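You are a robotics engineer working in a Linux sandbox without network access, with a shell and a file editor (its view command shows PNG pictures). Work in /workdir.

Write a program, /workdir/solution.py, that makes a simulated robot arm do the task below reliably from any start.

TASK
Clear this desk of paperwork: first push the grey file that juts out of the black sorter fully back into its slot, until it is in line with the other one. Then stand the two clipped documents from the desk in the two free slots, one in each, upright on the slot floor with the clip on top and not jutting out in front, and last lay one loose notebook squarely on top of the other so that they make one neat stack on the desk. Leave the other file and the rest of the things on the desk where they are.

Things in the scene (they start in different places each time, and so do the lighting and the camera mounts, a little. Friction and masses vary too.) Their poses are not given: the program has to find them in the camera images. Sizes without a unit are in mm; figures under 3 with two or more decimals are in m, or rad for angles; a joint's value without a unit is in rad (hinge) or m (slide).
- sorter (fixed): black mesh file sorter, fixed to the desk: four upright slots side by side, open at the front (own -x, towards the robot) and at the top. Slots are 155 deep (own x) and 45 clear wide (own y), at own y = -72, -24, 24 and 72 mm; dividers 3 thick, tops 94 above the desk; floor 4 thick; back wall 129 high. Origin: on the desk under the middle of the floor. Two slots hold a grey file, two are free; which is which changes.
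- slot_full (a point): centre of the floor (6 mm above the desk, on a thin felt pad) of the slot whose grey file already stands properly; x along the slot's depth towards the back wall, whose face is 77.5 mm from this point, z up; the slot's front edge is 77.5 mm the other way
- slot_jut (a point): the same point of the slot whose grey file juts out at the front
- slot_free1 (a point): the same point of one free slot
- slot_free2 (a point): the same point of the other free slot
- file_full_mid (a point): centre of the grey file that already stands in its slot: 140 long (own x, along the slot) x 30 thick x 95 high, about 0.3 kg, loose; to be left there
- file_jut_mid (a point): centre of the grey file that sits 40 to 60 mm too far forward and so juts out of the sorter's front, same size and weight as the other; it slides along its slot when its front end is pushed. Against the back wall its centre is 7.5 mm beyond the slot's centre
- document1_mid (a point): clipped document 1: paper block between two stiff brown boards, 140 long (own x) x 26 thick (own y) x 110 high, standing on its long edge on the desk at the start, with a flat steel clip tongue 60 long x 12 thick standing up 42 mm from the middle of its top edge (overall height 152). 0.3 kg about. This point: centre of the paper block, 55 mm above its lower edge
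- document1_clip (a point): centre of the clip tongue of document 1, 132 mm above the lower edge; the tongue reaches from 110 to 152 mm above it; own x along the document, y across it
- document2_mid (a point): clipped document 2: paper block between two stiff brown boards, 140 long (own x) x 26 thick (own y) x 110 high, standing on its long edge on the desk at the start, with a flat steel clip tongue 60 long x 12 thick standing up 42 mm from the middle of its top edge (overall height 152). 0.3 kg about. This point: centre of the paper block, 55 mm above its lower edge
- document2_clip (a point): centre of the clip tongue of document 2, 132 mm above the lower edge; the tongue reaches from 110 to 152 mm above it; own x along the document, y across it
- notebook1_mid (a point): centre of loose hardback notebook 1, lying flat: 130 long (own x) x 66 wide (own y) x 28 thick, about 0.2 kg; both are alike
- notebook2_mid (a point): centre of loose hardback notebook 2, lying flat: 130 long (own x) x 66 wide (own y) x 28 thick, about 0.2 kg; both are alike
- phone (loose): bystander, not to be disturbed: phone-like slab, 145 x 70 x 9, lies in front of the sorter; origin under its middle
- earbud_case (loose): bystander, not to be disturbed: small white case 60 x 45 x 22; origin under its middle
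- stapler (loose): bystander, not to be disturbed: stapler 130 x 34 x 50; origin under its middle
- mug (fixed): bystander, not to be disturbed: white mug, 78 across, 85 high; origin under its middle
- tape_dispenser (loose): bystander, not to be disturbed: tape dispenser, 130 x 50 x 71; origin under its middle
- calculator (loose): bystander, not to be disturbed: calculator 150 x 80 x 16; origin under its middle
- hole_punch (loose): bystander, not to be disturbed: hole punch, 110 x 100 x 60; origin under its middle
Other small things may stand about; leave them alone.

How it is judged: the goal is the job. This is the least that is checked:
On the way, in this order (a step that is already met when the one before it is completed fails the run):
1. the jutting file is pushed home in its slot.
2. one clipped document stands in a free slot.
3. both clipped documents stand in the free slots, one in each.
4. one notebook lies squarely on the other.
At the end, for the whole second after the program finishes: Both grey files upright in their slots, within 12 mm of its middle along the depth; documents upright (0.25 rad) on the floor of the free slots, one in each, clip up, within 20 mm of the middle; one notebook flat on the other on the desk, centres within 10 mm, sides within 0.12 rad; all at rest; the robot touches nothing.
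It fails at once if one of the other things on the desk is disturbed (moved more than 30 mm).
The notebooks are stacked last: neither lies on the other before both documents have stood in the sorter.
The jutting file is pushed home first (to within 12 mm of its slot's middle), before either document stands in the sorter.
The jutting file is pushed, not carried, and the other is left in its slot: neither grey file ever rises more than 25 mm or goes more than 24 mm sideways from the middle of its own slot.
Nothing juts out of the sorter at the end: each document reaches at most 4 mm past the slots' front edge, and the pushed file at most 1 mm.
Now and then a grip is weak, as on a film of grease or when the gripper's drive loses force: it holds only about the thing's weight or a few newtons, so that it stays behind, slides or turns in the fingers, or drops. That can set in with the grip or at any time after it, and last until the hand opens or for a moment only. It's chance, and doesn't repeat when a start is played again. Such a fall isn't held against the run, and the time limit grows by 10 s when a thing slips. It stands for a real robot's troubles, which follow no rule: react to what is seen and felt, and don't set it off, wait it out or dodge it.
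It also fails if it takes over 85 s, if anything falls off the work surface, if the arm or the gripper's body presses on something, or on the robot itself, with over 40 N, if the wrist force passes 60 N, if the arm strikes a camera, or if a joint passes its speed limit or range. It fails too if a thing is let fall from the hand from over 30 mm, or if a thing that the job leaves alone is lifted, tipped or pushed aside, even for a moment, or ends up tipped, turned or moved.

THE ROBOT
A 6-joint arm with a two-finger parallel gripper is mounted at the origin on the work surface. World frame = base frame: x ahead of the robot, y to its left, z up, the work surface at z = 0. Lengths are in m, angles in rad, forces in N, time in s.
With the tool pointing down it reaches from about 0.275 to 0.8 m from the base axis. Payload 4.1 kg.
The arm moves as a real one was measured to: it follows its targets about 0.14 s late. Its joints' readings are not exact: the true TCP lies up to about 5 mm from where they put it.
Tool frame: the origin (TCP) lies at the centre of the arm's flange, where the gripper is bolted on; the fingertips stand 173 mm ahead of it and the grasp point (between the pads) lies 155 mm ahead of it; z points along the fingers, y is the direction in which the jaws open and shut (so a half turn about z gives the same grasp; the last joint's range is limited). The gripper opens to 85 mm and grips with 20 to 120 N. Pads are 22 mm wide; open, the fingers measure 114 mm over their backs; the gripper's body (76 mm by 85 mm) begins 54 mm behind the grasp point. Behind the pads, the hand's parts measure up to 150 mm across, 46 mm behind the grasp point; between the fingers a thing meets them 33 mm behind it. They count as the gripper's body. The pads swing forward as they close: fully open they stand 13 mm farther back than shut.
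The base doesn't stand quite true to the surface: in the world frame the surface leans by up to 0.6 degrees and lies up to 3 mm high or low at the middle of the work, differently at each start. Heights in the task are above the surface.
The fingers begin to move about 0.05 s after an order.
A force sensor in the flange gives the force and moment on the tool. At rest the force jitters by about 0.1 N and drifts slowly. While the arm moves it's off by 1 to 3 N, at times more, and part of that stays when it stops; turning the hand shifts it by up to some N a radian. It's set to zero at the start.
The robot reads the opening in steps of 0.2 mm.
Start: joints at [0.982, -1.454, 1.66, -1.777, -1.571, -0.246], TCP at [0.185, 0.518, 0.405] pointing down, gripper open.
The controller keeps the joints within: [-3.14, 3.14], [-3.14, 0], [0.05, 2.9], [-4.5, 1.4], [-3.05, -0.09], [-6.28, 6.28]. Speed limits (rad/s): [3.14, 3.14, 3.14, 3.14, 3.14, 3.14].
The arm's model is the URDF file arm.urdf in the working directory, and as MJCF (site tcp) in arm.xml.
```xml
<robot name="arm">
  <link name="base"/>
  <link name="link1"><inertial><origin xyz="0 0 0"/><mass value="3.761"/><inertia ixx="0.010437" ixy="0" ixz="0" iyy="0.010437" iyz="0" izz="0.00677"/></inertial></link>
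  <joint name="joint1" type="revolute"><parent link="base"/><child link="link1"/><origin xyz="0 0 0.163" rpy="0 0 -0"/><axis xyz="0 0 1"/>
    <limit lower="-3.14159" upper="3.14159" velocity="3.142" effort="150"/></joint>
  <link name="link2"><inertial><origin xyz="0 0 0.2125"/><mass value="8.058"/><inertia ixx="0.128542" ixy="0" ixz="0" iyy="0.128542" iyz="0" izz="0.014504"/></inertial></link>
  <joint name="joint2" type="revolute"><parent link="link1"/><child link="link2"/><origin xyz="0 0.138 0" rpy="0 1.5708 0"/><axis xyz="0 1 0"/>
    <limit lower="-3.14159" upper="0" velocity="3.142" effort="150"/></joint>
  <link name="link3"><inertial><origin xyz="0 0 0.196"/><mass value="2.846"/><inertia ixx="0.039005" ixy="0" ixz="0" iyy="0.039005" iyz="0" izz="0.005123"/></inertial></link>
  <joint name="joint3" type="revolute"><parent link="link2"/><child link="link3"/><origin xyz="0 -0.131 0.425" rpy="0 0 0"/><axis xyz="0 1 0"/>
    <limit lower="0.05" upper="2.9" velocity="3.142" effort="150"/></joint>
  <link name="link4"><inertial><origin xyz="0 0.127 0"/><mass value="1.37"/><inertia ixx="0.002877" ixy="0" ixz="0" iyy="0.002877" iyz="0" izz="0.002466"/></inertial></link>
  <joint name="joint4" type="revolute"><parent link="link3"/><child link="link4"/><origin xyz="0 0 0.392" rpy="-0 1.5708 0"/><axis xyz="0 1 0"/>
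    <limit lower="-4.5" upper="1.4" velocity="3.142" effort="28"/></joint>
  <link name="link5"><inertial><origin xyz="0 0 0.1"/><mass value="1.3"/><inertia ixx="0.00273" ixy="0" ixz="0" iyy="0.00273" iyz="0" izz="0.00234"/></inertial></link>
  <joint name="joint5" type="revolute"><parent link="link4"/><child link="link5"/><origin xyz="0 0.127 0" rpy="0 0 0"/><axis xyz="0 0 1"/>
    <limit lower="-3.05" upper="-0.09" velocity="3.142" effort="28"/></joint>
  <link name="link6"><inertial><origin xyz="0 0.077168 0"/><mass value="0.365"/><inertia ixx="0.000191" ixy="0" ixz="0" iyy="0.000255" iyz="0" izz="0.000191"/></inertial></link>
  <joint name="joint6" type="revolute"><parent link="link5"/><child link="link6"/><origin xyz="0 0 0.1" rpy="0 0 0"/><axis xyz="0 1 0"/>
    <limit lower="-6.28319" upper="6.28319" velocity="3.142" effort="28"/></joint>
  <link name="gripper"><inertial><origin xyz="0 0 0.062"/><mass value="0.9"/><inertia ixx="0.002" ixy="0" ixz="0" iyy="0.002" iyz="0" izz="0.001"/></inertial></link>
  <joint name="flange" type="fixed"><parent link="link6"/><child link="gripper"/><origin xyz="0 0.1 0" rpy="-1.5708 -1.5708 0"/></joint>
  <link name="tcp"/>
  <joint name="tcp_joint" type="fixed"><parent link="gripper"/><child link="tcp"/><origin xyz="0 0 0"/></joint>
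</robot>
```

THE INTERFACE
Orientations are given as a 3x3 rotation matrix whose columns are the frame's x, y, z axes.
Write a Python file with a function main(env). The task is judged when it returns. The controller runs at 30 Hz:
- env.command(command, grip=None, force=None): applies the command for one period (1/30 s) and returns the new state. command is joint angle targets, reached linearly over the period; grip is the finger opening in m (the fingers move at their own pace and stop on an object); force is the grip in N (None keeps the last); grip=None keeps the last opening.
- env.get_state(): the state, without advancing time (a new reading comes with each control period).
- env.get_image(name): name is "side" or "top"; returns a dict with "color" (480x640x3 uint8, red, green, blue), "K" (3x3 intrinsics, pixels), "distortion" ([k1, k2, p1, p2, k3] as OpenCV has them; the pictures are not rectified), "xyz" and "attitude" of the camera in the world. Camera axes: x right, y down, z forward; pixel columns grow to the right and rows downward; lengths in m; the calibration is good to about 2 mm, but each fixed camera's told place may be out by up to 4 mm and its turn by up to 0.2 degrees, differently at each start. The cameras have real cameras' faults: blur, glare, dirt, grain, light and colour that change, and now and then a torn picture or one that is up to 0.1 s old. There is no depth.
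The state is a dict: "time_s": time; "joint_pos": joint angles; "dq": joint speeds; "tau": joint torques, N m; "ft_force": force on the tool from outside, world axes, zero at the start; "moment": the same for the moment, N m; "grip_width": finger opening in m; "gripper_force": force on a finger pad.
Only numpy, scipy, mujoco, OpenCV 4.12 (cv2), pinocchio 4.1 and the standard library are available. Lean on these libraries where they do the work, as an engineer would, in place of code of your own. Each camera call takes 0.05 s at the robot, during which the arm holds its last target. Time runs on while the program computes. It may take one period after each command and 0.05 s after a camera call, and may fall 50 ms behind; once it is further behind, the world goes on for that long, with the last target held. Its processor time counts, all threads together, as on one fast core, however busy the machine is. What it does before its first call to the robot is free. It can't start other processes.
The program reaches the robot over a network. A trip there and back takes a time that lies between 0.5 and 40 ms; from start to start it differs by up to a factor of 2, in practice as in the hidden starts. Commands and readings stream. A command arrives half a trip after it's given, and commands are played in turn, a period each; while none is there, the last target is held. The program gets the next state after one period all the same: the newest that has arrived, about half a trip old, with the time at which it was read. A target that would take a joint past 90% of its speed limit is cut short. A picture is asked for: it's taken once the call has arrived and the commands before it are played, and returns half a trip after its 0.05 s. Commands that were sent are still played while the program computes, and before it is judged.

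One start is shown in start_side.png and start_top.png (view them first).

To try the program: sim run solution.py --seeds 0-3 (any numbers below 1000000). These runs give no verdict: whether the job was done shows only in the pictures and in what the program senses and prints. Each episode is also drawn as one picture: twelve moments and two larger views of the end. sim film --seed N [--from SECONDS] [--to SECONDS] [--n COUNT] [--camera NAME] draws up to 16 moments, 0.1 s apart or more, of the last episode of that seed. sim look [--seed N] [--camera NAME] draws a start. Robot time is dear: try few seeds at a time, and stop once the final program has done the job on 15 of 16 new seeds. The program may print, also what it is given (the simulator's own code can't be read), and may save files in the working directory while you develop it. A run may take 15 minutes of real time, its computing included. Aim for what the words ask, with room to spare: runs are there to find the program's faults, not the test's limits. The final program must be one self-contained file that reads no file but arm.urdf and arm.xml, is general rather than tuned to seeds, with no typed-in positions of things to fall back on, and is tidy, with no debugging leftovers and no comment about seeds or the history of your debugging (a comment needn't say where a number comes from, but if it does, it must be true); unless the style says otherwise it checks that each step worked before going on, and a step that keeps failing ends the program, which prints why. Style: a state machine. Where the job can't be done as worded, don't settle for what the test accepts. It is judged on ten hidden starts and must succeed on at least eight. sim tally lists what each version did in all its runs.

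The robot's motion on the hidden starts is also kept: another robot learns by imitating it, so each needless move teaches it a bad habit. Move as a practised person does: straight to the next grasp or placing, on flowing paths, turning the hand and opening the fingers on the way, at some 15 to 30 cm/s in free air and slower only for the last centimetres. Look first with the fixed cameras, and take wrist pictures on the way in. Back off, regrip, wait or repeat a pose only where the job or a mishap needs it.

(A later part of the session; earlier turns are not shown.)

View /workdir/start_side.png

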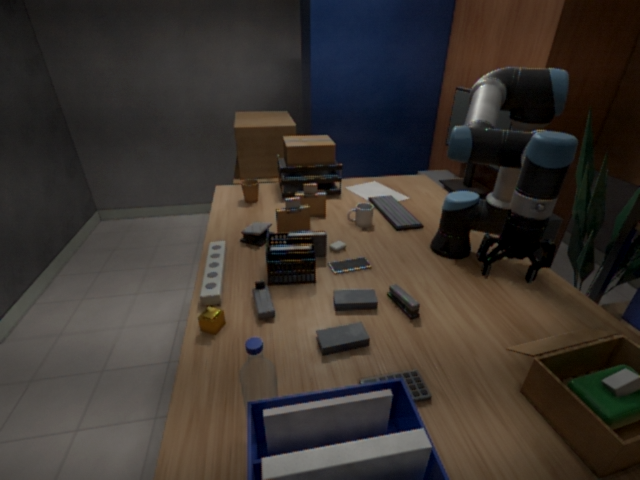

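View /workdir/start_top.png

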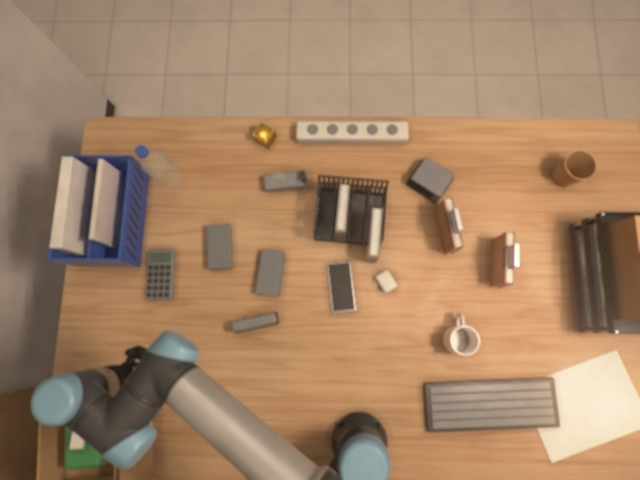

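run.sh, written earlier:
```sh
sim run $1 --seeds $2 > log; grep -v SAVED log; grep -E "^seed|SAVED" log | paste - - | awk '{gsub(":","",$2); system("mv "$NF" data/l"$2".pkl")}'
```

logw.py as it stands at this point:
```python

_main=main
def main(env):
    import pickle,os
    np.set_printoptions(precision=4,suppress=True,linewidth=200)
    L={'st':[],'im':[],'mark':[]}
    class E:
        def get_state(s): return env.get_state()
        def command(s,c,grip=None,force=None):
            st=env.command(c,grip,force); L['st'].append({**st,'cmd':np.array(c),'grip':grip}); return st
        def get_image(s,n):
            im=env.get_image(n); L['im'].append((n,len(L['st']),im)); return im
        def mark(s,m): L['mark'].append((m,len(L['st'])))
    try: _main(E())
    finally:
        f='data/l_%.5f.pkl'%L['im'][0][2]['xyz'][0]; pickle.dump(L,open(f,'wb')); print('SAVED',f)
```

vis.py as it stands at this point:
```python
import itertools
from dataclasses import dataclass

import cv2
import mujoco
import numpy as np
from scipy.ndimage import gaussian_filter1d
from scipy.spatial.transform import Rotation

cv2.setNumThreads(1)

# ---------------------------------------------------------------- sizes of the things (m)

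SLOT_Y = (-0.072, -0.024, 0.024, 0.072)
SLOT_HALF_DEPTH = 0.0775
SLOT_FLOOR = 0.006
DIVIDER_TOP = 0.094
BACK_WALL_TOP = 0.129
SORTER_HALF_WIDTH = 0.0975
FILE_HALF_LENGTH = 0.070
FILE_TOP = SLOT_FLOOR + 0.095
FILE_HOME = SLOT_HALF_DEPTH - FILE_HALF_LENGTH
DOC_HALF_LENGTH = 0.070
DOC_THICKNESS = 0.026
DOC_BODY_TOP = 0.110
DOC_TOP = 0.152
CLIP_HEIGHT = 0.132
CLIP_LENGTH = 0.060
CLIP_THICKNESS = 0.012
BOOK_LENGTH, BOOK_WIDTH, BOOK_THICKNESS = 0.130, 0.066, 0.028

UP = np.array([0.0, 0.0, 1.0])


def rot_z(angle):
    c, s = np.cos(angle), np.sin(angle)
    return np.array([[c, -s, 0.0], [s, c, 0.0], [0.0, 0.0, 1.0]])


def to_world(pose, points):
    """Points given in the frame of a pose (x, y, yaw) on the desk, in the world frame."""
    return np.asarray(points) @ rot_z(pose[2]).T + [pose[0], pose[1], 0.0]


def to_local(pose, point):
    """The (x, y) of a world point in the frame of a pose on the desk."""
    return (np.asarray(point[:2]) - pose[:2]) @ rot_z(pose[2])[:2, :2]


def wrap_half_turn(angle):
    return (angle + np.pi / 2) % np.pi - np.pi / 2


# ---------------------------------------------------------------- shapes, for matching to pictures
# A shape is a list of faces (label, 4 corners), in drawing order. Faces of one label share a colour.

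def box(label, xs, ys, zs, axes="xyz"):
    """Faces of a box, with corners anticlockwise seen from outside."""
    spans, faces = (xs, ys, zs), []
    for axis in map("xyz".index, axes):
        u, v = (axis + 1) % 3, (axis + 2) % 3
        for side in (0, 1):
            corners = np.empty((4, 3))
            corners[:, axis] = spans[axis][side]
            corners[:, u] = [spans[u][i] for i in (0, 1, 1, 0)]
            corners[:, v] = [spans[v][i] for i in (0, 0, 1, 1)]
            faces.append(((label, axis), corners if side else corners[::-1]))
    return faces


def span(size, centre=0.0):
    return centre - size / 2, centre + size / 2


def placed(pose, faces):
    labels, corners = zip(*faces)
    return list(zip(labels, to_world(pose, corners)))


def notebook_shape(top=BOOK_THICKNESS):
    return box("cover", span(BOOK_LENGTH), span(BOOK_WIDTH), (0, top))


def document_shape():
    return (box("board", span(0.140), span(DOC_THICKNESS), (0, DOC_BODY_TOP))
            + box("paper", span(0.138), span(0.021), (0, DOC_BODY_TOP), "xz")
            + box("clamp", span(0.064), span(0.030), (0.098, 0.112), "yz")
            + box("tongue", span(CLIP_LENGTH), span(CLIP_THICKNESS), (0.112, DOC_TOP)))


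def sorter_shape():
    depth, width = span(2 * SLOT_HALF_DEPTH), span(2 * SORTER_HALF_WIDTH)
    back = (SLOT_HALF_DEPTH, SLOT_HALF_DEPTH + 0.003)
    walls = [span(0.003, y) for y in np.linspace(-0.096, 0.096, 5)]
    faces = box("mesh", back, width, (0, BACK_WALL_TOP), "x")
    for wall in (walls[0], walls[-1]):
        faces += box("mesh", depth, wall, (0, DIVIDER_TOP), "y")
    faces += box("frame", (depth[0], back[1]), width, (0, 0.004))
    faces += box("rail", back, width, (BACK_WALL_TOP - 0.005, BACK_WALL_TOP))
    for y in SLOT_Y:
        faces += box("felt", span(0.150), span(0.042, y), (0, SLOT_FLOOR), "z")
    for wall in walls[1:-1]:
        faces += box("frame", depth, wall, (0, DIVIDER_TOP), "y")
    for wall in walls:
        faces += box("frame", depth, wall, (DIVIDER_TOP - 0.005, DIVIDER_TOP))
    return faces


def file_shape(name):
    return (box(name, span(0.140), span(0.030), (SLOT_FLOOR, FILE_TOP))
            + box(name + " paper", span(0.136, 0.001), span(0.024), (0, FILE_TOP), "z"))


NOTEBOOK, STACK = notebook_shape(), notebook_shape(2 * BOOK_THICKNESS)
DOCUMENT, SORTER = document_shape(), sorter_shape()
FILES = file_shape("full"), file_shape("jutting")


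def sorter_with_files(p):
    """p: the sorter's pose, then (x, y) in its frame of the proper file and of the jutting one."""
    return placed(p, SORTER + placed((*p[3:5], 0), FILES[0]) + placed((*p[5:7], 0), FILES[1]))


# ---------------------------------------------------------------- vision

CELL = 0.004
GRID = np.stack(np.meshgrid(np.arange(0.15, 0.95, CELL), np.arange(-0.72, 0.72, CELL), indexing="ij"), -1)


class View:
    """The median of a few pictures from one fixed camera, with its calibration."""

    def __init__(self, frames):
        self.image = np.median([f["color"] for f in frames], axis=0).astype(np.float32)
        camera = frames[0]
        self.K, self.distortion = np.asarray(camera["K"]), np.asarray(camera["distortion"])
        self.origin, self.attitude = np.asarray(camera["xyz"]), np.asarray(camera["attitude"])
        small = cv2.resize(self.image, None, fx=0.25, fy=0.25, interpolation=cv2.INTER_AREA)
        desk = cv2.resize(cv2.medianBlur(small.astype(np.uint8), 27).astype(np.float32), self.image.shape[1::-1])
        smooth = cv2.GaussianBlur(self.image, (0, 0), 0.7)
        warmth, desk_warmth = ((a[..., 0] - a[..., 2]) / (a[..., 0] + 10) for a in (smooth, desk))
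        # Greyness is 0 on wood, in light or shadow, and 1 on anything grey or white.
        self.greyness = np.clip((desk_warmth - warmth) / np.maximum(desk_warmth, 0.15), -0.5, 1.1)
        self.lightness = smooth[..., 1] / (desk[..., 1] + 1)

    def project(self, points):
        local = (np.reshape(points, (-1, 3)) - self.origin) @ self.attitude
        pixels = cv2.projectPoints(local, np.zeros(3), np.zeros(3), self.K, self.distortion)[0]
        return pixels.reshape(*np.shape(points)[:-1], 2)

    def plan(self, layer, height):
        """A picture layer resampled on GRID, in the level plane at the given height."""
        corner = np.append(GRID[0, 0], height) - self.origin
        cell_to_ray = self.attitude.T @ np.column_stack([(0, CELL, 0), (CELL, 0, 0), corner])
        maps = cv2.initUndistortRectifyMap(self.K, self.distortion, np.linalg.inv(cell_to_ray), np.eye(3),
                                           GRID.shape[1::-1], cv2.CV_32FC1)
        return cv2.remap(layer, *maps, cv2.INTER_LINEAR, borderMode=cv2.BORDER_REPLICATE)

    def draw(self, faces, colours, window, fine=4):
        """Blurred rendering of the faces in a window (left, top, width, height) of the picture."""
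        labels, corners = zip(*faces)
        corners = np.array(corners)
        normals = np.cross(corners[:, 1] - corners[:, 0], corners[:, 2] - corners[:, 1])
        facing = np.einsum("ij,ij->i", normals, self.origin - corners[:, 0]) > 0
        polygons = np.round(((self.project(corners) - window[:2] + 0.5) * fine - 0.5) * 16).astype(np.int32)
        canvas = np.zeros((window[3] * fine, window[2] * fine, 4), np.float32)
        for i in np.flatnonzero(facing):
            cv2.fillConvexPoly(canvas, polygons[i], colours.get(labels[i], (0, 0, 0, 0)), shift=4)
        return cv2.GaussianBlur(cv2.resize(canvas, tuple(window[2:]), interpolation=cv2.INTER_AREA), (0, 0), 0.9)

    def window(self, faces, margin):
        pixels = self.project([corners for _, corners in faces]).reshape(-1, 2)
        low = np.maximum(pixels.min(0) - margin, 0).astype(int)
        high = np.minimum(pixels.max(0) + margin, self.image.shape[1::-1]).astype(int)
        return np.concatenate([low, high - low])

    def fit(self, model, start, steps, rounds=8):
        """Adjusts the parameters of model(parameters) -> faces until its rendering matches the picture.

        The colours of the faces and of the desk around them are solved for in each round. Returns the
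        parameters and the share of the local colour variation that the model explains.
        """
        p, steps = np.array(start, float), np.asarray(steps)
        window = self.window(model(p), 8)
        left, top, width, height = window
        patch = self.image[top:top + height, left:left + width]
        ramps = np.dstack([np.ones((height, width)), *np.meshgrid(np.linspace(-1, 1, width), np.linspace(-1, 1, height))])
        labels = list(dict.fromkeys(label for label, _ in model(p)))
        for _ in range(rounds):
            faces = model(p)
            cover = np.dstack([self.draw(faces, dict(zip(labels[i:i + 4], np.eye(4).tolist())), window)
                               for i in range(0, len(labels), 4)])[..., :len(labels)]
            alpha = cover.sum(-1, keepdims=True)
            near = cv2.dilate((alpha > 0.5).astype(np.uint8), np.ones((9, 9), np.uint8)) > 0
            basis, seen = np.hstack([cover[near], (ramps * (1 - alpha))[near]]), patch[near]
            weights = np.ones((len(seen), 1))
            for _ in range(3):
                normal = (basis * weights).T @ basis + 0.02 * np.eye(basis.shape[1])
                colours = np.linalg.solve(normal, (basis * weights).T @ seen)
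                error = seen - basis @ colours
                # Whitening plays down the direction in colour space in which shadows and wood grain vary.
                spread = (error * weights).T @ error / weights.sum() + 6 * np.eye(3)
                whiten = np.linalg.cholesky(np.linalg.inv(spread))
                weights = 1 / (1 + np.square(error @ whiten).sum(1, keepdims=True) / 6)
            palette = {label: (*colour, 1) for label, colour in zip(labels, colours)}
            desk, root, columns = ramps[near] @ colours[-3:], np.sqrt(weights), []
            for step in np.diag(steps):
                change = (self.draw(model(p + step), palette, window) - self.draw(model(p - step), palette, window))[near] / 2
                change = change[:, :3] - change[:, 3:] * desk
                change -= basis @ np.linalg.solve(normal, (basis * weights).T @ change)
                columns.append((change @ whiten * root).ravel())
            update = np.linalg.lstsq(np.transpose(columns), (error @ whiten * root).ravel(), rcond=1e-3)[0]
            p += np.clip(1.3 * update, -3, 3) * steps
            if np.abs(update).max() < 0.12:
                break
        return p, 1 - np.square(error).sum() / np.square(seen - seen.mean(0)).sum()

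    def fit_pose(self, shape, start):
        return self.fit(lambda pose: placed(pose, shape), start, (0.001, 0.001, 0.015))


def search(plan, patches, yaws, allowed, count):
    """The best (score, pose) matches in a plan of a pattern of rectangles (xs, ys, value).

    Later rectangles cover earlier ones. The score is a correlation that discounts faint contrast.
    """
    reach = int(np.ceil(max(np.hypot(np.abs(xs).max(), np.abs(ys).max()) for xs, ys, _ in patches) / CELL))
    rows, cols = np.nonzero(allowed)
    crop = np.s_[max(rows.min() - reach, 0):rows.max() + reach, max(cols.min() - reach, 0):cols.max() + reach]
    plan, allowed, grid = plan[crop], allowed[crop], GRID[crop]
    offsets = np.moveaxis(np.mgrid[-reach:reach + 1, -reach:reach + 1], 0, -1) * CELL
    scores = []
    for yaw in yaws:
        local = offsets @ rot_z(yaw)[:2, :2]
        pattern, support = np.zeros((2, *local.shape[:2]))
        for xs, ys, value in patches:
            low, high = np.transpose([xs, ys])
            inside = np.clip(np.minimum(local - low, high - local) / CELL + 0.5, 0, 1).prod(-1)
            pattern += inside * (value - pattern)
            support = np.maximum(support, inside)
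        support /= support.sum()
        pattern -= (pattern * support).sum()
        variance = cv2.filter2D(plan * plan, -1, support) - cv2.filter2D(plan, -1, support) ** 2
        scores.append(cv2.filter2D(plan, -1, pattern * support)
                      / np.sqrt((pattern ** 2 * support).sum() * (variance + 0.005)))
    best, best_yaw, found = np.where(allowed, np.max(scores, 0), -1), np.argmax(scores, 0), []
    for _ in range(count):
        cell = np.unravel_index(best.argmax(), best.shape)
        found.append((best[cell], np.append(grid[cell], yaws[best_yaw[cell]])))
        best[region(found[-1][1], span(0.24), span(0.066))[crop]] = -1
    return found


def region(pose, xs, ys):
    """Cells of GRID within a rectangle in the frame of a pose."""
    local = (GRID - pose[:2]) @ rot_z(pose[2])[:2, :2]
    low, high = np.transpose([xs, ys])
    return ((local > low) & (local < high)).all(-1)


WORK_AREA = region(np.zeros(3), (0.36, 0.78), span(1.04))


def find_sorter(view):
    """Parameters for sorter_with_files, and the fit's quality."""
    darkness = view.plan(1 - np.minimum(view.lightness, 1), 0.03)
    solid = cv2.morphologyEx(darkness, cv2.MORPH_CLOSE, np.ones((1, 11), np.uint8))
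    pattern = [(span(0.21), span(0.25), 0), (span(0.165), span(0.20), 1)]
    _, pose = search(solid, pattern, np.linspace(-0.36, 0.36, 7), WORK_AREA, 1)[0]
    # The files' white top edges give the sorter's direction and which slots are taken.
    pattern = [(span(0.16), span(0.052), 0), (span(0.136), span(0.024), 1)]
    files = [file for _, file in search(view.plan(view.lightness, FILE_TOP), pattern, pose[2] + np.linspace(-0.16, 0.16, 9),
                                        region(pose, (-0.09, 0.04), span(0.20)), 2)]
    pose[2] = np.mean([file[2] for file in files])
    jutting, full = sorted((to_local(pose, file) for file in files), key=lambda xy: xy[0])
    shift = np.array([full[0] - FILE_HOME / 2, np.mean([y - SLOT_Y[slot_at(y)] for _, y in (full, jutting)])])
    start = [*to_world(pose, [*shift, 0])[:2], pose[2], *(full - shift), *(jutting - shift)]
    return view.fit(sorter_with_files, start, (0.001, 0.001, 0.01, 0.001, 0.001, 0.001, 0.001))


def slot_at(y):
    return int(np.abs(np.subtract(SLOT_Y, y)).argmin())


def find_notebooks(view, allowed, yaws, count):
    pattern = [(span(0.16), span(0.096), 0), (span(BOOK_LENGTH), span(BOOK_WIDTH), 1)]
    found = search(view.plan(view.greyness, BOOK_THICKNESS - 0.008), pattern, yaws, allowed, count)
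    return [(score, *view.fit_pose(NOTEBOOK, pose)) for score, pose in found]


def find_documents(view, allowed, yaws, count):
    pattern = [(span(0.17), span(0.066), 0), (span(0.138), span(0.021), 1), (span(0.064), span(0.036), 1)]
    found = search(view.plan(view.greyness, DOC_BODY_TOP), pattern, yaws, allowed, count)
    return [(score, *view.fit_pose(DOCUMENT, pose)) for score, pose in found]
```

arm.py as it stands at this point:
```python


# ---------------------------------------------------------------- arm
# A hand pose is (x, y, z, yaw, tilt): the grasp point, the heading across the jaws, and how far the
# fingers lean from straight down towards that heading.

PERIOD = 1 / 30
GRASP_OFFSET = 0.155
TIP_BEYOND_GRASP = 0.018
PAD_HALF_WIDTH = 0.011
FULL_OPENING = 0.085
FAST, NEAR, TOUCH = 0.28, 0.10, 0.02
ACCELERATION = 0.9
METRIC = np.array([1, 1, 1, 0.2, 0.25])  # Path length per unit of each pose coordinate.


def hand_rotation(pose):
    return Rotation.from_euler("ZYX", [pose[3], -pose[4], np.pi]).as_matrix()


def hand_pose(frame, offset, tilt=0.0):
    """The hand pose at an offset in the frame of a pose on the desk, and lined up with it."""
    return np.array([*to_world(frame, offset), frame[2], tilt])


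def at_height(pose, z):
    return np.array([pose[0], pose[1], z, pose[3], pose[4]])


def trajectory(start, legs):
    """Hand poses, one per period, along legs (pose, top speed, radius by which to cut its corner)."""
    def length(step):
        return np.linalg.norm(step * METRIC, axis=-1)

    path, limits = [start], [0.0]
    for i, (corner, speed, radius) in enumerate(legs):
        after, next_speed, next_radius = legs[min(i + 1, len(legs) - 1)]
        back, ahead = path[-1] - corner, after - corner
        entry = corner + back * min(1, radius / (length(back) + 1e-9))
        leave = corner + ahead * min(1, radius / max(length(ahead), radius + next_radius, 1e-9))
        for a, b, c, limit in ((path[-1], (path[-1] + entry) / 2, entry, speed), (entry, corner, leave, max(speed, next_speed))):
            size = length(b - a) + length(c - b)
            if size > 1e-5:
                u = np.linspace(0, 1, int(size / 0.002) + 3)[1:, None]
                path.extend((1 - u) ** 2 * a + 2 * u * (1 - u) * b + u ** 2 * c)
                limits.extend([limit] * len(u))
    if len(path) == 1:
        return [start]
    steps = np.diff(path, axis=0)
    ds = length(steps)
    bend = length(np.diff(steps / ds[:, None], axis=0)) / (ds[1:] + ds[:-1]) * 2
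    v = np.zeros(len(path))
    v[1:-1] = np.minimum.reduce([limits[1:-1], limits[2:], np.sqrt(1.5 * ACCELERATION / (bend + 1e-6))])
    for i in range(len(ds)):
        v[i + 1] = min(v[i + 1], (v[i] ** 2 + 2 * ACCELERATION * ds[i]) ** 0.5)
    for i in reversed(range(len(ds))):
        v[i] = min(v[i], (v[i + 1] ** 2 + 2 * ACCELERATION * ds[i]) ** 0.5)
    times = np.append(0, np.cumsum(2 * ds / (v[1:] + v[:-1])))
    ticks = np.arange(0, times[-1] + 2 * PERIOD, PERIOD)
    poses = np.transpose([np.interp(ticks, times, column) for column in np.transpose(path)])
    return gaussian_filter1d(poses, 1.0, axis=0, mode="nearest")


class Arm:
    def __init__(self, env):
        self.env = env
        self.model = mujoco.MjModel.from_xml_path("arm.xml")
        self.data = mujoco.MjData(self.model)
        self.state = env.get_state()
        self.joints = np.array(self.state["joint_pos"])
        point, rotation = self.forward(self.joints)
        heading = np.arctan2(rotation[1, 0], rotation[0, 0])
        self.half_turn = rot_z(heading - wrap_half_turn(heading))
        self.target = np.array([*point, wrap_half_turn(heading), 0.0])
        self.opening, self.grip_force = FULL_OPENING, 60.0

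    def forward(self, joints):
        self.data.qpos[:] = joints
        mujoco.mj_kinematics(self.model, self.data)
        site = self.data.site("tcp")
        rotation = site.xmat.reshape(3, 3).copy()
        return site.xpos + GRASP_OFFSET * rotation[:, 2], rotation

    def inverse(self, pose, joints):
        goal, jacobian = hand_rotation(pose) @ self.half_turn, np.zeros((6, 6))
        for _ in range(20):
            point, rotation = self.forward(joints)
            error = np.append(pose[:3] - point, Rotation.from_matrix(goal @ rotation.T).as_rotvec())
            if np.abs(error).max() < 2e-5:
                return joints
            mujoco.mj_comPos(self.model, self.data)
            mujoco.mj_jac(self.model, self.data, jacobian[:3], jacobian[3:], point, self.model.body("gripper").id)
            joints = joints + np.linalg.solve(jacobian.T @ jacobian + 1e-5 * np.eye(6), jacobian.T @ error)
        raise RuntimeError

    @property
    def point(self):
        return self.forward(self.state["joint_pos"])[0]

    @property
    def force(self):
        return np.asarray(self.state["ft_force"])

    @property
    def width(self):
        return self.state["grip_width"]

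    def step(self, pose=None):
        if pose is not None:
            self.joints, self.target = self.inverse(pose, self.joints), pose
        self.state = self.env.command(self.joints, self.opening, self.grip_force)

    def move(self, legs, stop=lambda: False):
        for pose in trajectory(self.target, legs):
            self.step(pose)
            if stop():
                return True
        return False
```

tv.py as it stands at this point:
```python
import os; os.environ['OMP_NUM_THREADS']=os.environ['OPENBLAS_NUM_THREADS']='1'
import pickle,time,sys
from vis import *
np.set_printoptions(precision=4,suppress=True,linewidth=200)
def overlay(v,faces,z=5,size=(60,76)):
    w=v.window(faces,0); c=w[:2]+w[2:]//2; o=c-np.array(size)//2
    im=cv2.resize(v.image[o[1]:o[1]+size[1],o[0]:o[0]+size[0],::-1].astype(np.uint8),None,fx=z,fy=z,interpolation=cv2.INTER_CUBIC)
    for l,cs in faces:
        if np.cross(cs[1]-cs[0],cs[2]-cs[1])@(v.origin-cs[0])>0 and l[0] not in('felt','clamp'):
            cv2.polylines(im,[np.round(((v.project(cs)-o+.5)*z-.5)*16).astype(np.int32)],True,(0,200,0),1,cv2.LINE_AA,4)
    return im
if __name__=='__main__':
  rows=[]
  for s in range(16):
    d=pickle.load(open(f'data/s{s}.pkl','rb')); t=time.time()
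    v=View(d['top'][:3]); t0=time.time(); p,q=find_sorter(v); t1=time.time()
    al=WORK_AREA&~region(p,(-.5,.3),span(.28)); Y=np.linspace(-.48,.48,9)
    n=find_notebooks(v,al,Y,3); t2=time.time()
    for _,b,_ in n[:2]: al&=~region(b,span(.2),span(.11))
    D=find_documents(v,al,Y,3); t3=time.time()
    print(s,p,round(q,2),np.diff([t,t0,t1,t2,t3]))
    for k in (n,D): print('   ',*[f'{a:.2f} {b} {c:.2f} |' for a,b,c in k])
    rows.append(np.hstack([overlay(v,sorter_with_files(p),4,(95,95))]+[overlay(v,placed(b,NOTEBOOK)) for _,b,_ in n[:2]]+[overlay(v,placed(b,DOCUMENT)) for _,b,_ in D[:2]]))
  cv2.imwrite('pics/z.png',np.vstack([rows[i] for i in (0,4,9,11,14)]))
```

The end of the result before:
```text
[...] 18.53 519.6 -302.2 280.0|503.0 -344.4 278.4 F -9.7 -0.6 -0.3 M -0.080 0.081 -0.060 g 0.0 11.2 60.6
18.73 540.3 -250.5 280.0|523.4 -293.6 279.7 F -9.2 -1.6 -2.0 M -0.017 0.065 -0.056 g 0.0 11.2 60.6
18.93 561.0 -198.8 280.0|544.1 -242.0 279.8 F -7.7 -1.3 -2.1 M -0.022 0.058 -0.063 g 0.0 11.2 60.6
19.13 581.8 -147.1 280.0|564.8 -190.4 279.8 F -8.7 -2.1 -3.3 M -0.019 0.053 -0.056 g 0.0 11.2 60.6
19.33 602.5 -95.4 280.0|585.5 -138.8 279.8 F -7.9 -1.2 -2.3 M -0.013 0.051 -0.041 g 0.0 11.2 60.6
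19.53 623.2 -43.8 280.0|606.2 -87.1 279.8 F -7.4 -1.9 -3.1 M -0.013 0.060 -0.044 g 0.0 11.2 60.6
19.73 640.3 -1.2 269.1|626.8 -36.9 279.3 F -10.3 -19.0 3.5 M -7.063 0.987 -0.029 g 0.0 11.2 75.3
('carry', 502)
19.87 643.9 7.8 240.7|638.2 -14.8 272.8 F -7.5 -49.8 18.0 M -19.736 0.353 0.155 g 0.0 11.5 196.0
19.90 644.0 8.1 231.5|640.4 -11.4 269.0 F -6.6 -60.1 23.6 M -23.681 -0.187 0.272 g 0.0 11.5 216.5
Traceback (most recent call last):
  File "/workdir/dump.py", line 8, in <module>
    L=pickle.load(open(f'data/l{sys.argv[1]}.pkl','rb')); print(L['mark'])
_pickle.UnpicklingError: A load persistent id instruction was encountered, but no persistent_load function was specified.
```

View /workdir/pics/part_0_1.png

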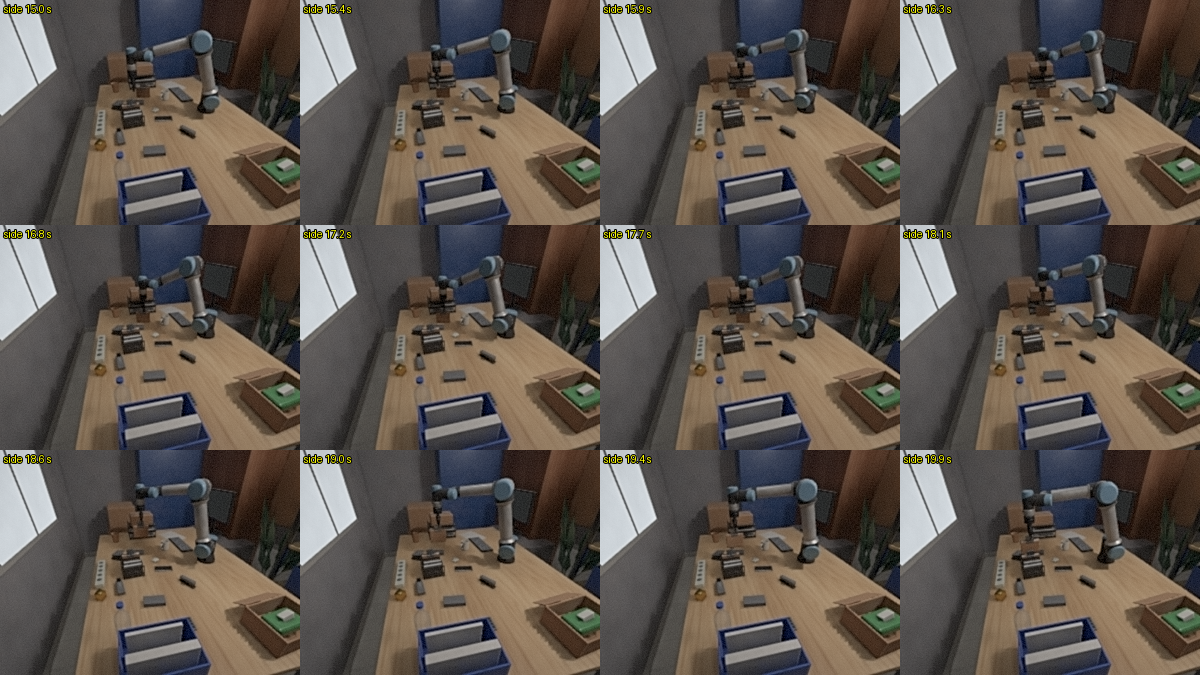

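```bash
cd /workdir; mkdir -p /tmp/data; mv data/* /tmp/data/; sed -i "s#f'data/#f'/tmp/data/#" tv.py dump.py; sed -i 's#" data/l"#" /tmp/data/l"#' run.sh; rm pics/*
python3 - <<'E'
s=open('logw.py').read()
s=s.replace("pickle.dump(L,open(f,'wb')); print('SAVED',f)","o=open(f,'wb'); o.write(pickle.dumps(L)); o.close(); print('SAVED',f)")
s=s.replace("    try: _main(E())","""    def wrap(name):
        f=getattr(Job,name)
        def g(self):
            L['mark'].append((name,len(L['st']))); L['job']={k:v for k,v in vars(self).items() if k in('sorter','files','filed','base','books','documents')}; L['touch']=self.calibration.touches
            return f(self)
        g.__name__=name; setattr(Job,name,g)
    for n in Job.VISITS: wrap(n)
    try: _main(E())""").replace("        f='data","        print(' '.join(f'{m}@{i}' for m,i in L['mark'])); print('touch',[(round(float(p[1]),2),round(float(e)*1e3,1)) for p,n,e in L['touch']])\n        f='data")
open('logw.py','w').write(s)

s=open('vis.py').read()
s=s[:s.index('def find_notebooks')]
s=s.replace("import itertools\nfrom dataclasses import dataclass\n","from collections import Counter, deque, namedtuple\n")
s=s.replace("""        return p, 1 - np.square(error).sum() / np.square(seen - seen.mean(0)).sum()
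""","""        quality = 1 - np.abs(error @ whiten).sum() / np.abs((seen - seen.mean(0)) @ whiten).sum()
        return Fit(p, quality, dict(zip(labels, colours)))
""").replace("class View:",'Fit = namedtuple("Fit", "parameters quality colours")\n\n\nclass View:').replace('"ij"), -1)\n\n\nFit','"ij"), -1)\n\nFit')
s+='''def find_notebooks(view, allowed, yaws, count):
    """Poses of up to count notebooks lying flat."""
    pattern = [(span(0.16), span(0.096), 0), (span(BOOK_LENGTH), span(BOOK_WIDTH), 1)]
    found = search(view.plan(view.greyness, 0.7 * BOOK_THICKNESS), pattern, yaws, allowed, count)
    return [view.fit_pose(NOTEBOOK, pose).parameters for score, pose in found if score > 0.55]


def find_documents(view, allowed, yaws, count):
    """Poses of up to count documents standing on the desk."""
    pattern = [(span(0.17), span(0.066), 0), (span(0.138), span(0.021), 1), (span(0.064), span(0.036), 1)]
    found = search(view.plan(view.greyness, DOC_BODY_TOP), pattern, yaws, allowed, count + 8)
    rated = []
    for score, pose in found[:count] if found[count - 1][0] > 0.72 else found:
        fit = view.fit_pose(DOCUMENT, pose)
        print('      cand',round(score,2),fit.parameters,round(fit.quality,2),*[fit.colours[k].round() for k in (('paper',2),('board',1),('tongue',1))])
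        rated.append((score + fit.quality, fit.parameters))
    return [pose for _, pose in sorted(rated, key=lambda r: -r[0])[:count]]


def slot_content(view, sorter, slot):
    """How much a slot looks as if it held a document, and that document's (x, y) in the sorter."""
    pattern = [(span(0.16), span(0.046), 0), (span(0.138), span(0.021), 1), (span(0.064), span(0.030), 0.5)]
    score, pose = search(view.plan(view.lightness, SLOT_FLOOR + DOC_BODY_TOP), pattern, [sorter[2]],
                         region(sorter, (-0.07, 0.02), span(0.026, SLOT_Y[slot])), 1)[0]
    return score, to_local(sorter, pose)


def measure_in_sorter(view, sorter, shapes, starts):
    """The (x, y) in the sorter of each of the shapes that stand in its slots."""
    camera_y = to_local(sorter, view.origin)[1]
    far_first = sorted(range(len(shapes)), key=lambda i: -abs(starts[i][1] - camera_y))

    def model(p):
        return placed(sorter, sum((placed((p[2 * i], p[2 * i + 1], 0), shapes[i]) for i in far_first), SORTER))

    return view.fit(model, np.ravel(starts), np.full(np.size(starts), 0.001), rounds=5).parameters.reshape(-1, 2)
'''
s=s.replace('''def notebook_shape(top=BOOK_THICKNESS):
    return box("cover", span(BOOK_LENGTH), span(BOOK_WIDTH), (0, top))''','''def notebook_shape(name, bottom):
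    return box(name, span(BOOK_LENGTH), span(BOOK_WIDTH), (bottom, bottom + BOOK_THICKNESS))''')
s=s.replace("NOTEBOOK, STACK = notebook_shape(), notebook_shape(2 * BOOK_THICKNESS)",'NOTEBOOK, UPPER_NOTEBOOK = notebook_shape("lower", 0), notebook_shape("upper", BOOK_THICKNESS)')
s=s.replace('FILES = file','FILED_DOCUMENT = [(label, corners + SLOT_FLOOR * UP) for label, corners in DOCUMENT]\nFILES = file')
open('vis.py','w').write(s)

s=open('arm.py').read()
s=s[:s.index('    @property\n    def force')]
s=s.replace("FAST, NEAR, TOUCH = 0.28, 0.10, 0.02","FAST, NEAR, PUSH, FEEL, TOUCH = 0.28, 0.12, 0.06, 0.04, 0.02  # Speeds, m/s.\nBUMP_FORCE = 15.0")
s=s.replace("self.opening, self.grip_force = FULL_OPENING, 60.0","self.opening, self.grip_force = FULL_OPENING, GRIP_FORCE\n        self.wrenches = deque([self.wrench] * 12, maxlen=12)")
s=s.replace("FULL_OPENING = 0.085","FULL_OPENING = 0.085\nGRIP_FORCE = 40.0")
s=s.replace("raise RuntimeError",'raise Failure(f"the hand cannot reach {pose[:3].round(3)}")')
s=s.replace("class Arm:",'''class Failure(Exception):
    """The job cannot be finished."""


class Mishap(Exception):
    """A move was cut short, by a bump or because the held thing was lost."""


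class Arm:''')
s=s.replace("        self.wrenches = deque","        self.held_width = None\n        self.wrenches = deque")
s+='''    @property
    def width(self):
        return self.state["grip_width"]

    @property
    def wrench(self):
        return np.append(self.state["ft_force"], self.state["moment"])

    @property
    def jolt(self):
        """Force and moment relative to a moment ago, which leaves out the sensor's drift and the load."""
        return self.wrench - np.median(list(self.wrenches)[:7], axis=0)

    def step(self, pose=None):
        if pose is not None:
            self.joints, self.target = self.inverse(pose, self.joints), pose
        self.state = self.env.command(self.joints, self.opening, self.grip_force)
        self.wrenches.append(self.wrench)

    def settle(self, tolerance=0.002):
        for _ in range(15):
            if np.linalg.norm(self.point - self.target[:3]) < tolerance:
                break
            self.step()

    def halt(self):
        """Takes back the part of the move that the lagging arm has not made yet."""
        self.step(np.append(self.point, self.target[3:]))

    def brake(self, stride):
        for share in (0.8, 0.6, 0.4, 0.2):
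            self.step(self.target + share * stride)

    def move(self, legs, stop=lambda: False, opening=None):
        """Follows the legs, setting the opening once under way. Returns whether stop() ended the move."""
        origin = self.point
        for pose in trajectory(self.target, legs):
            stride = pose - self.target
            self.step(pose)
            if opening is not None and np.linalg.norm(self.point - origin) > 0.045:
                self.opening = opening
            if stop():
                return True
            if np.linalg.norm(self.jolt[:3]) > BUMP_FORCE and self.jolt[:3] @ stride[:3] < 0:
                self.halt()
                raise Mishap("the hand bumped into something")
            if self.held_width and self.width < self.held_width - 0.006:
                self.held_width, self.opening = None, self.width
                self.brake(stride)
                raise Mishap("the thing slipped out of the hand")
        return False

    def lower(self, legs, below, force=5.0, opening=None):
        """Moves until something resists below a height. Returns that contact's wrench, or None."""
        if not self.move(legs, lambda: self.target[2] < self.point[2] < below and self.jolt[2] > force, opening):
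            return None
        contact = self.jolt
        self.halt()
        return contact

    def grip(self, thickness):
        """Closes on a thing. Returns how far to the hand's left it stood, or None if it is not held.

        The offset follows from the opening at which the first finger touches and tilts the wrist.
        """
        heading, moments, offset = rot_z(self.target[3])[:, 0], [], None
        widths = deque([np.inf] * 3, maxlen=3)
        self.settle(0.004)
        self.opening = self.width
        for _ in range(75):
            self.opening = self.opening - 0.002 if self.opening > thickness - 0.003 else 0.0
            self.step()
            moments.append(self.wrench[3:] @ heading)
            change = moments[-1] - np.median(moments[-6:])
            if offset is None and abs(change) > 0.04:
                offset = np.sign(change) * max(self.width + 0.001 - thickness, 0) / 2
            widths.append(self.width)
            if self.opening == 0 and widths[0] - self.width < 0.0005:
                break
        if abs(self.width - thickness) > 0.005:
            return None
        self.held_width = self.width
        return offset or 0.0

    def release(self, opening):
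        self.held_width, self.opening = None, opening
        for _ in range(30):
            self.step()
            if self.width > opening - 0.008:
                break

    def hides(self, pose, camera, points):
        """Whether the arm, with the hand at a pose, would stand between a camera and any of the points."""
        swing = np.arctan2(pose[1], pose[0]) - np.arctan2(self.target[1], self.target[0])
        grasp, _ = self.forward(self.inverse(pose, self.joints + swing * np.array([1, 0, 0, 0, 0, 1])))
        shoulder = self.data.body("link2")
        chain = np.array([shoulder.xpos, shoulder.xpos + 0.425 * shoulder.xmat[2::3], *self.data.xpos[3:], grasp])
        spine = np.linspace(chain[:-1], chain[1:], 8).reshape(-1, 1, 3) - camera
        rays = (points - camera) / np.linalg.norm(points - camera, axis=1, keepdims=True)
        return np.linalg.norm(np.cross(spine, rays), axis=-1).min() < 0.075


class Calibration:
    """Where the arm finds what the camera has seen: a regression on the errors felt when touching things."""

    def __init__(self):
        self.touches = []

    @staticmethod
    def covariance(a, b):
        return 0.004 ** 2 * np.exp(-np.square(a - b).sum(-1) / (2 * 0.6 ** 2))

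    def add(self, seen, felt, direction):
        """Records that a thing seen at one place was felt at another, as far as one direction goes."""
        self.touches.append((seen[:2], direction[:2], np.clip((felt[:2] - seen[:2]) @ direction[:2], -0.012, 0.012)))

    def correct(self, pose):
        corrected = np.array(pose, float)
        if self.touches:
            places, directions, errors = map(np.array, zip(*self.touches))
            joint = self.covariance(places[:, None], places) * (directions @ directions.T)
            weights = np.linalg.solve(joint + 0.0012 ** 2 * np.eye(len(errors)), errors)
            corrected[:2] += (self.covariance(places, corrected[:2]) * weights) @ directions
        return corrected
'''
open('arm.py','w').write(s)
E
cat > tv2.py <<'E'
from tv import *
for s in (3,9,11):
    d=pickle.load(open(f'/tmp/data/s{s}.pkl','rb'))
    v=View(d['top'][:3]); p,q,_=find_sorter(v); print(s,q)
    al=WORK_AREA&~region(p,(-.5,.3),span(.32)); Y=np.linspace(-.48,.48,9)
    n=find_notebooks(v,al,Y,2)
    for b in n[:2]: al&=~region(b,span(.2),span(.14))
    D=find_documents(v,al,Y,3)
    print([slot_content(v,p[:3],i) for i in range(4)])
E
python3 tv2.py
mkdir -p /tmp/look; for s in $(seq 100 179); do f=$(sim look --seed $s --camera top | awk '{print $2}'); mv $f /tmp/look/$s.png; done; python3 -c "
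import cv2,glob,numpy as np
I=sorted(((cv2.imread(f)[110:340,150:550],f) for f in glob.glob('/tmp/look/*')),key=lambda a:a[0].mean())
S=I[:3]+I[-13:]; print([f[-7:-4] for _,f in S])
cv2.imwrite('pics/z.png',np.vstack([np.hstack([a for a,_ in S[i:i+4]]) for i in range(0,16,4)]))"
```

View /workdir/pics/z.png

```text
3 0.7564142229109116
      cand 0.85 [ 0.4882 -0.4026  0.1129] 0.75 [179. 168. 162.] [141. 110.  84.] [100.  86.  86.]
      cand 0.69 [ 0.5247  0.4108 -0.1067] 0.76 [229. 208. 202.] [119.  66.  49.] [138.  98. 100.]
      cand 0.52 [ 0.7415 -0.1884 -0.4585] 0.46 [131. 106.  86.] [121. 102.  90.] [138. 127. 129.]
      cand 0.52 [ 0.7157 -0.237  -0.4949] 0.4 [128. 103.  83.] [129. 111.  99.] [137. 128. 132.]
      cand 0.4 [0.7189 0.1714 0.4336] 0.33 [210. 161. 122.] [202. 159. 130.] [172. 149. 149.]
      cand 0.4 [ 0.715   0.2287 -0.6698] 0.27 [217. 170. 135.] [178. 144. 129.] [167. 143. 146.]
      cand 0.36 [0.53   0.1773 0.0541] 0.26 [229. 185. 146.] [226. 183. 145.] [232. 195. 154.]
      cand 0.33 [ 0.5459  0.4826 -0.0571] 0.24 [234. 190. 152.] [235. 192. 153.] [240. 202. 162.]
      cand 0.29 [0.591  0.3296 0.1977] 0.3 [236. 195. 156.] [239. 201. 162.] [237. 196. 156.]
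      cand 0.28 [0.605  0.3676 0.5735] 0.4 [238. 196. 157.] [253. 220. 178.] [236. 194. 157.]
      cand 0.27 [ 0.7174  0.1911 -0.84  ] 0.34 [155. 113.  96.] [160. 118.  95.] [157. 138. 142.]
[(np.float64(0.0018230442801621064), array([-0.0148, -0.0601])), (np.float64(0.7957387955697861), array([-0.0021, -0.0204])), (np.float64(0.7758657789378985), array([-0.0453,  0.0245])), (np.float64(0.09707615199390131), array([-0.0243,  0.0761]))]
9 0.7391106421466755
      cand 0.89 [ 0.5132 -0.244   0.0046] 0.73 [257. 252. 246.] [239. 196. 151.] [170. 165. 163.]
      cand 0.81 [ 0.5418 -0.3996  0.1747] 0.66 [254. 246. 237.] [225. 178. 135.] [166. 155. 149.]
      cand 0.5 [ 0.7104 -0.2005 -0.0182] 0.24 [192. 179. 173.] [184. 171. 162.] [196. 190. 186.]
      cand 0.47 [ 0.6309  0.5105 -0.0734] 0.2 [254. 244. 209.] [254. 246. 213.] [254. 247. 216.]
      cand 0.45 [ 0.7183 -0.2313  0.4678] 0.3 [220. 197. 172.] [198. 187. 181.] [193. 189. 186.]
      cand 0.44 [ 0.4525  0.4909 -0.0797] 0.26 [254. 245. 214.] [254. 247. 217.] [255. 248. 218.]
      cand 0.39 [ 0.6253  0.1758 -0.1507] 0.15 [254. 241. 203.] [254. 242. 203.] [253. 241. 204.]
      cand 0.38 [ 0.7209  0.2313 -0.8172] 0.3 [244. 226. 193.] [231. 218. 194.] [219. 214. 210.]
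      cand 0.37 [0.405  0.216  0.4562] 0.2 [253. 237. 203.] [259. 246. 211.] [251. 240. 204.]
      cand 0.36 [0.7303 0.1774 0.7072] 0.23 [253. 234. 191.] [242. 228. 199.] [212. 204. 201.]
      cand 0.36 [0.3865 0.2356 0.0154] 0.2 [240. 229. 205.] [245. 234. 207.] [252. 241. 214.]
[(np.float64(0.02239325205387768), array([-0.0688, -0.0607])), (np.float64(0.7972518264719138), array([-0.0057, -0.0231])), (np.float64(-0.025498034365278918), array([-0.0271,  0.0324])), (np.float64(0.770396181244232), array([-0.048 ,  0.0719]))]
11 0.7198373715459387
      cand 0.81 [ 0.4961  0.2578 -0.1048] 0.62 [254. 249. 237.] [235. 202. 167.] [194. 188. 184.]
      cand 0.51 [0.4417 0.5164 0.1097] 0.62 [153. 156. 149.] [235. 207. 168.] [136. 137. 137.]
      cand 0.49 [ 0.6973 -0.1962 -0.1603] 0.27 [204. 199. 196.] [218. 216. 209.] [221. 220. 220.]
      cand 0.45 [ 0.6514  0.3396 -0.6   ] 0.32 [255. 251. 223.] [255. 251. 226.] [255. 254. 236.]
      cand 0.44 [ 0.6321 -0.398  -0.1159] 0.26 [252. 244. 219.] [250. 236. 204.] [255. 254. 236.]
      cand 0.43 [ 0.5887  0.1642 -0.2095] 0.22 [255. 252. 229.] [255. 251. 226.] [254. 251. 227.]
      cand 0.42 [ 0.395  -0.5269  0.6341] 0.39 [254. 252. 238.] [255. 255. 248.] [255. 255. 248.]
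      cand 0.41 [ 0.5979 -0.5257 -0.2844] 0.28 [255. 252. 231.] [255. 253. 232.] [255. 253. 232.]
      cand 0.41 [ 0.77   -0.5137  0.0142] 0.42 [254. 239. 197.] [254. 245. 208.] [254. 238. 195.]
      cand 0.41 [0.6492 0.3898 0.3591] 0.3 [255. 249. 219.] [255. 253. 229.] [254. 253. 233.]
      cand 0.4 [ 0.6927 -0.2233  0.5222] 0.3 [236. 233. 223.] [228. 224. 220.] [221. 221. 222.]
[(np.float64(0.6652881214543597), array([-0.0575, -0.0711])), (np.float64(0.34497652437624965), array([-0.0228, -0.0154])), (np.float64(0.7536104800787145), array([-0.0025,  0.0228])), (np.float64(0.27032596135171066), array([-0.0236,  0.073 ]))]
['145', '114', '127', '110', '167', '163', '157', '170', '103', '109', '105', '119', '126', '118', '116', '168']
```

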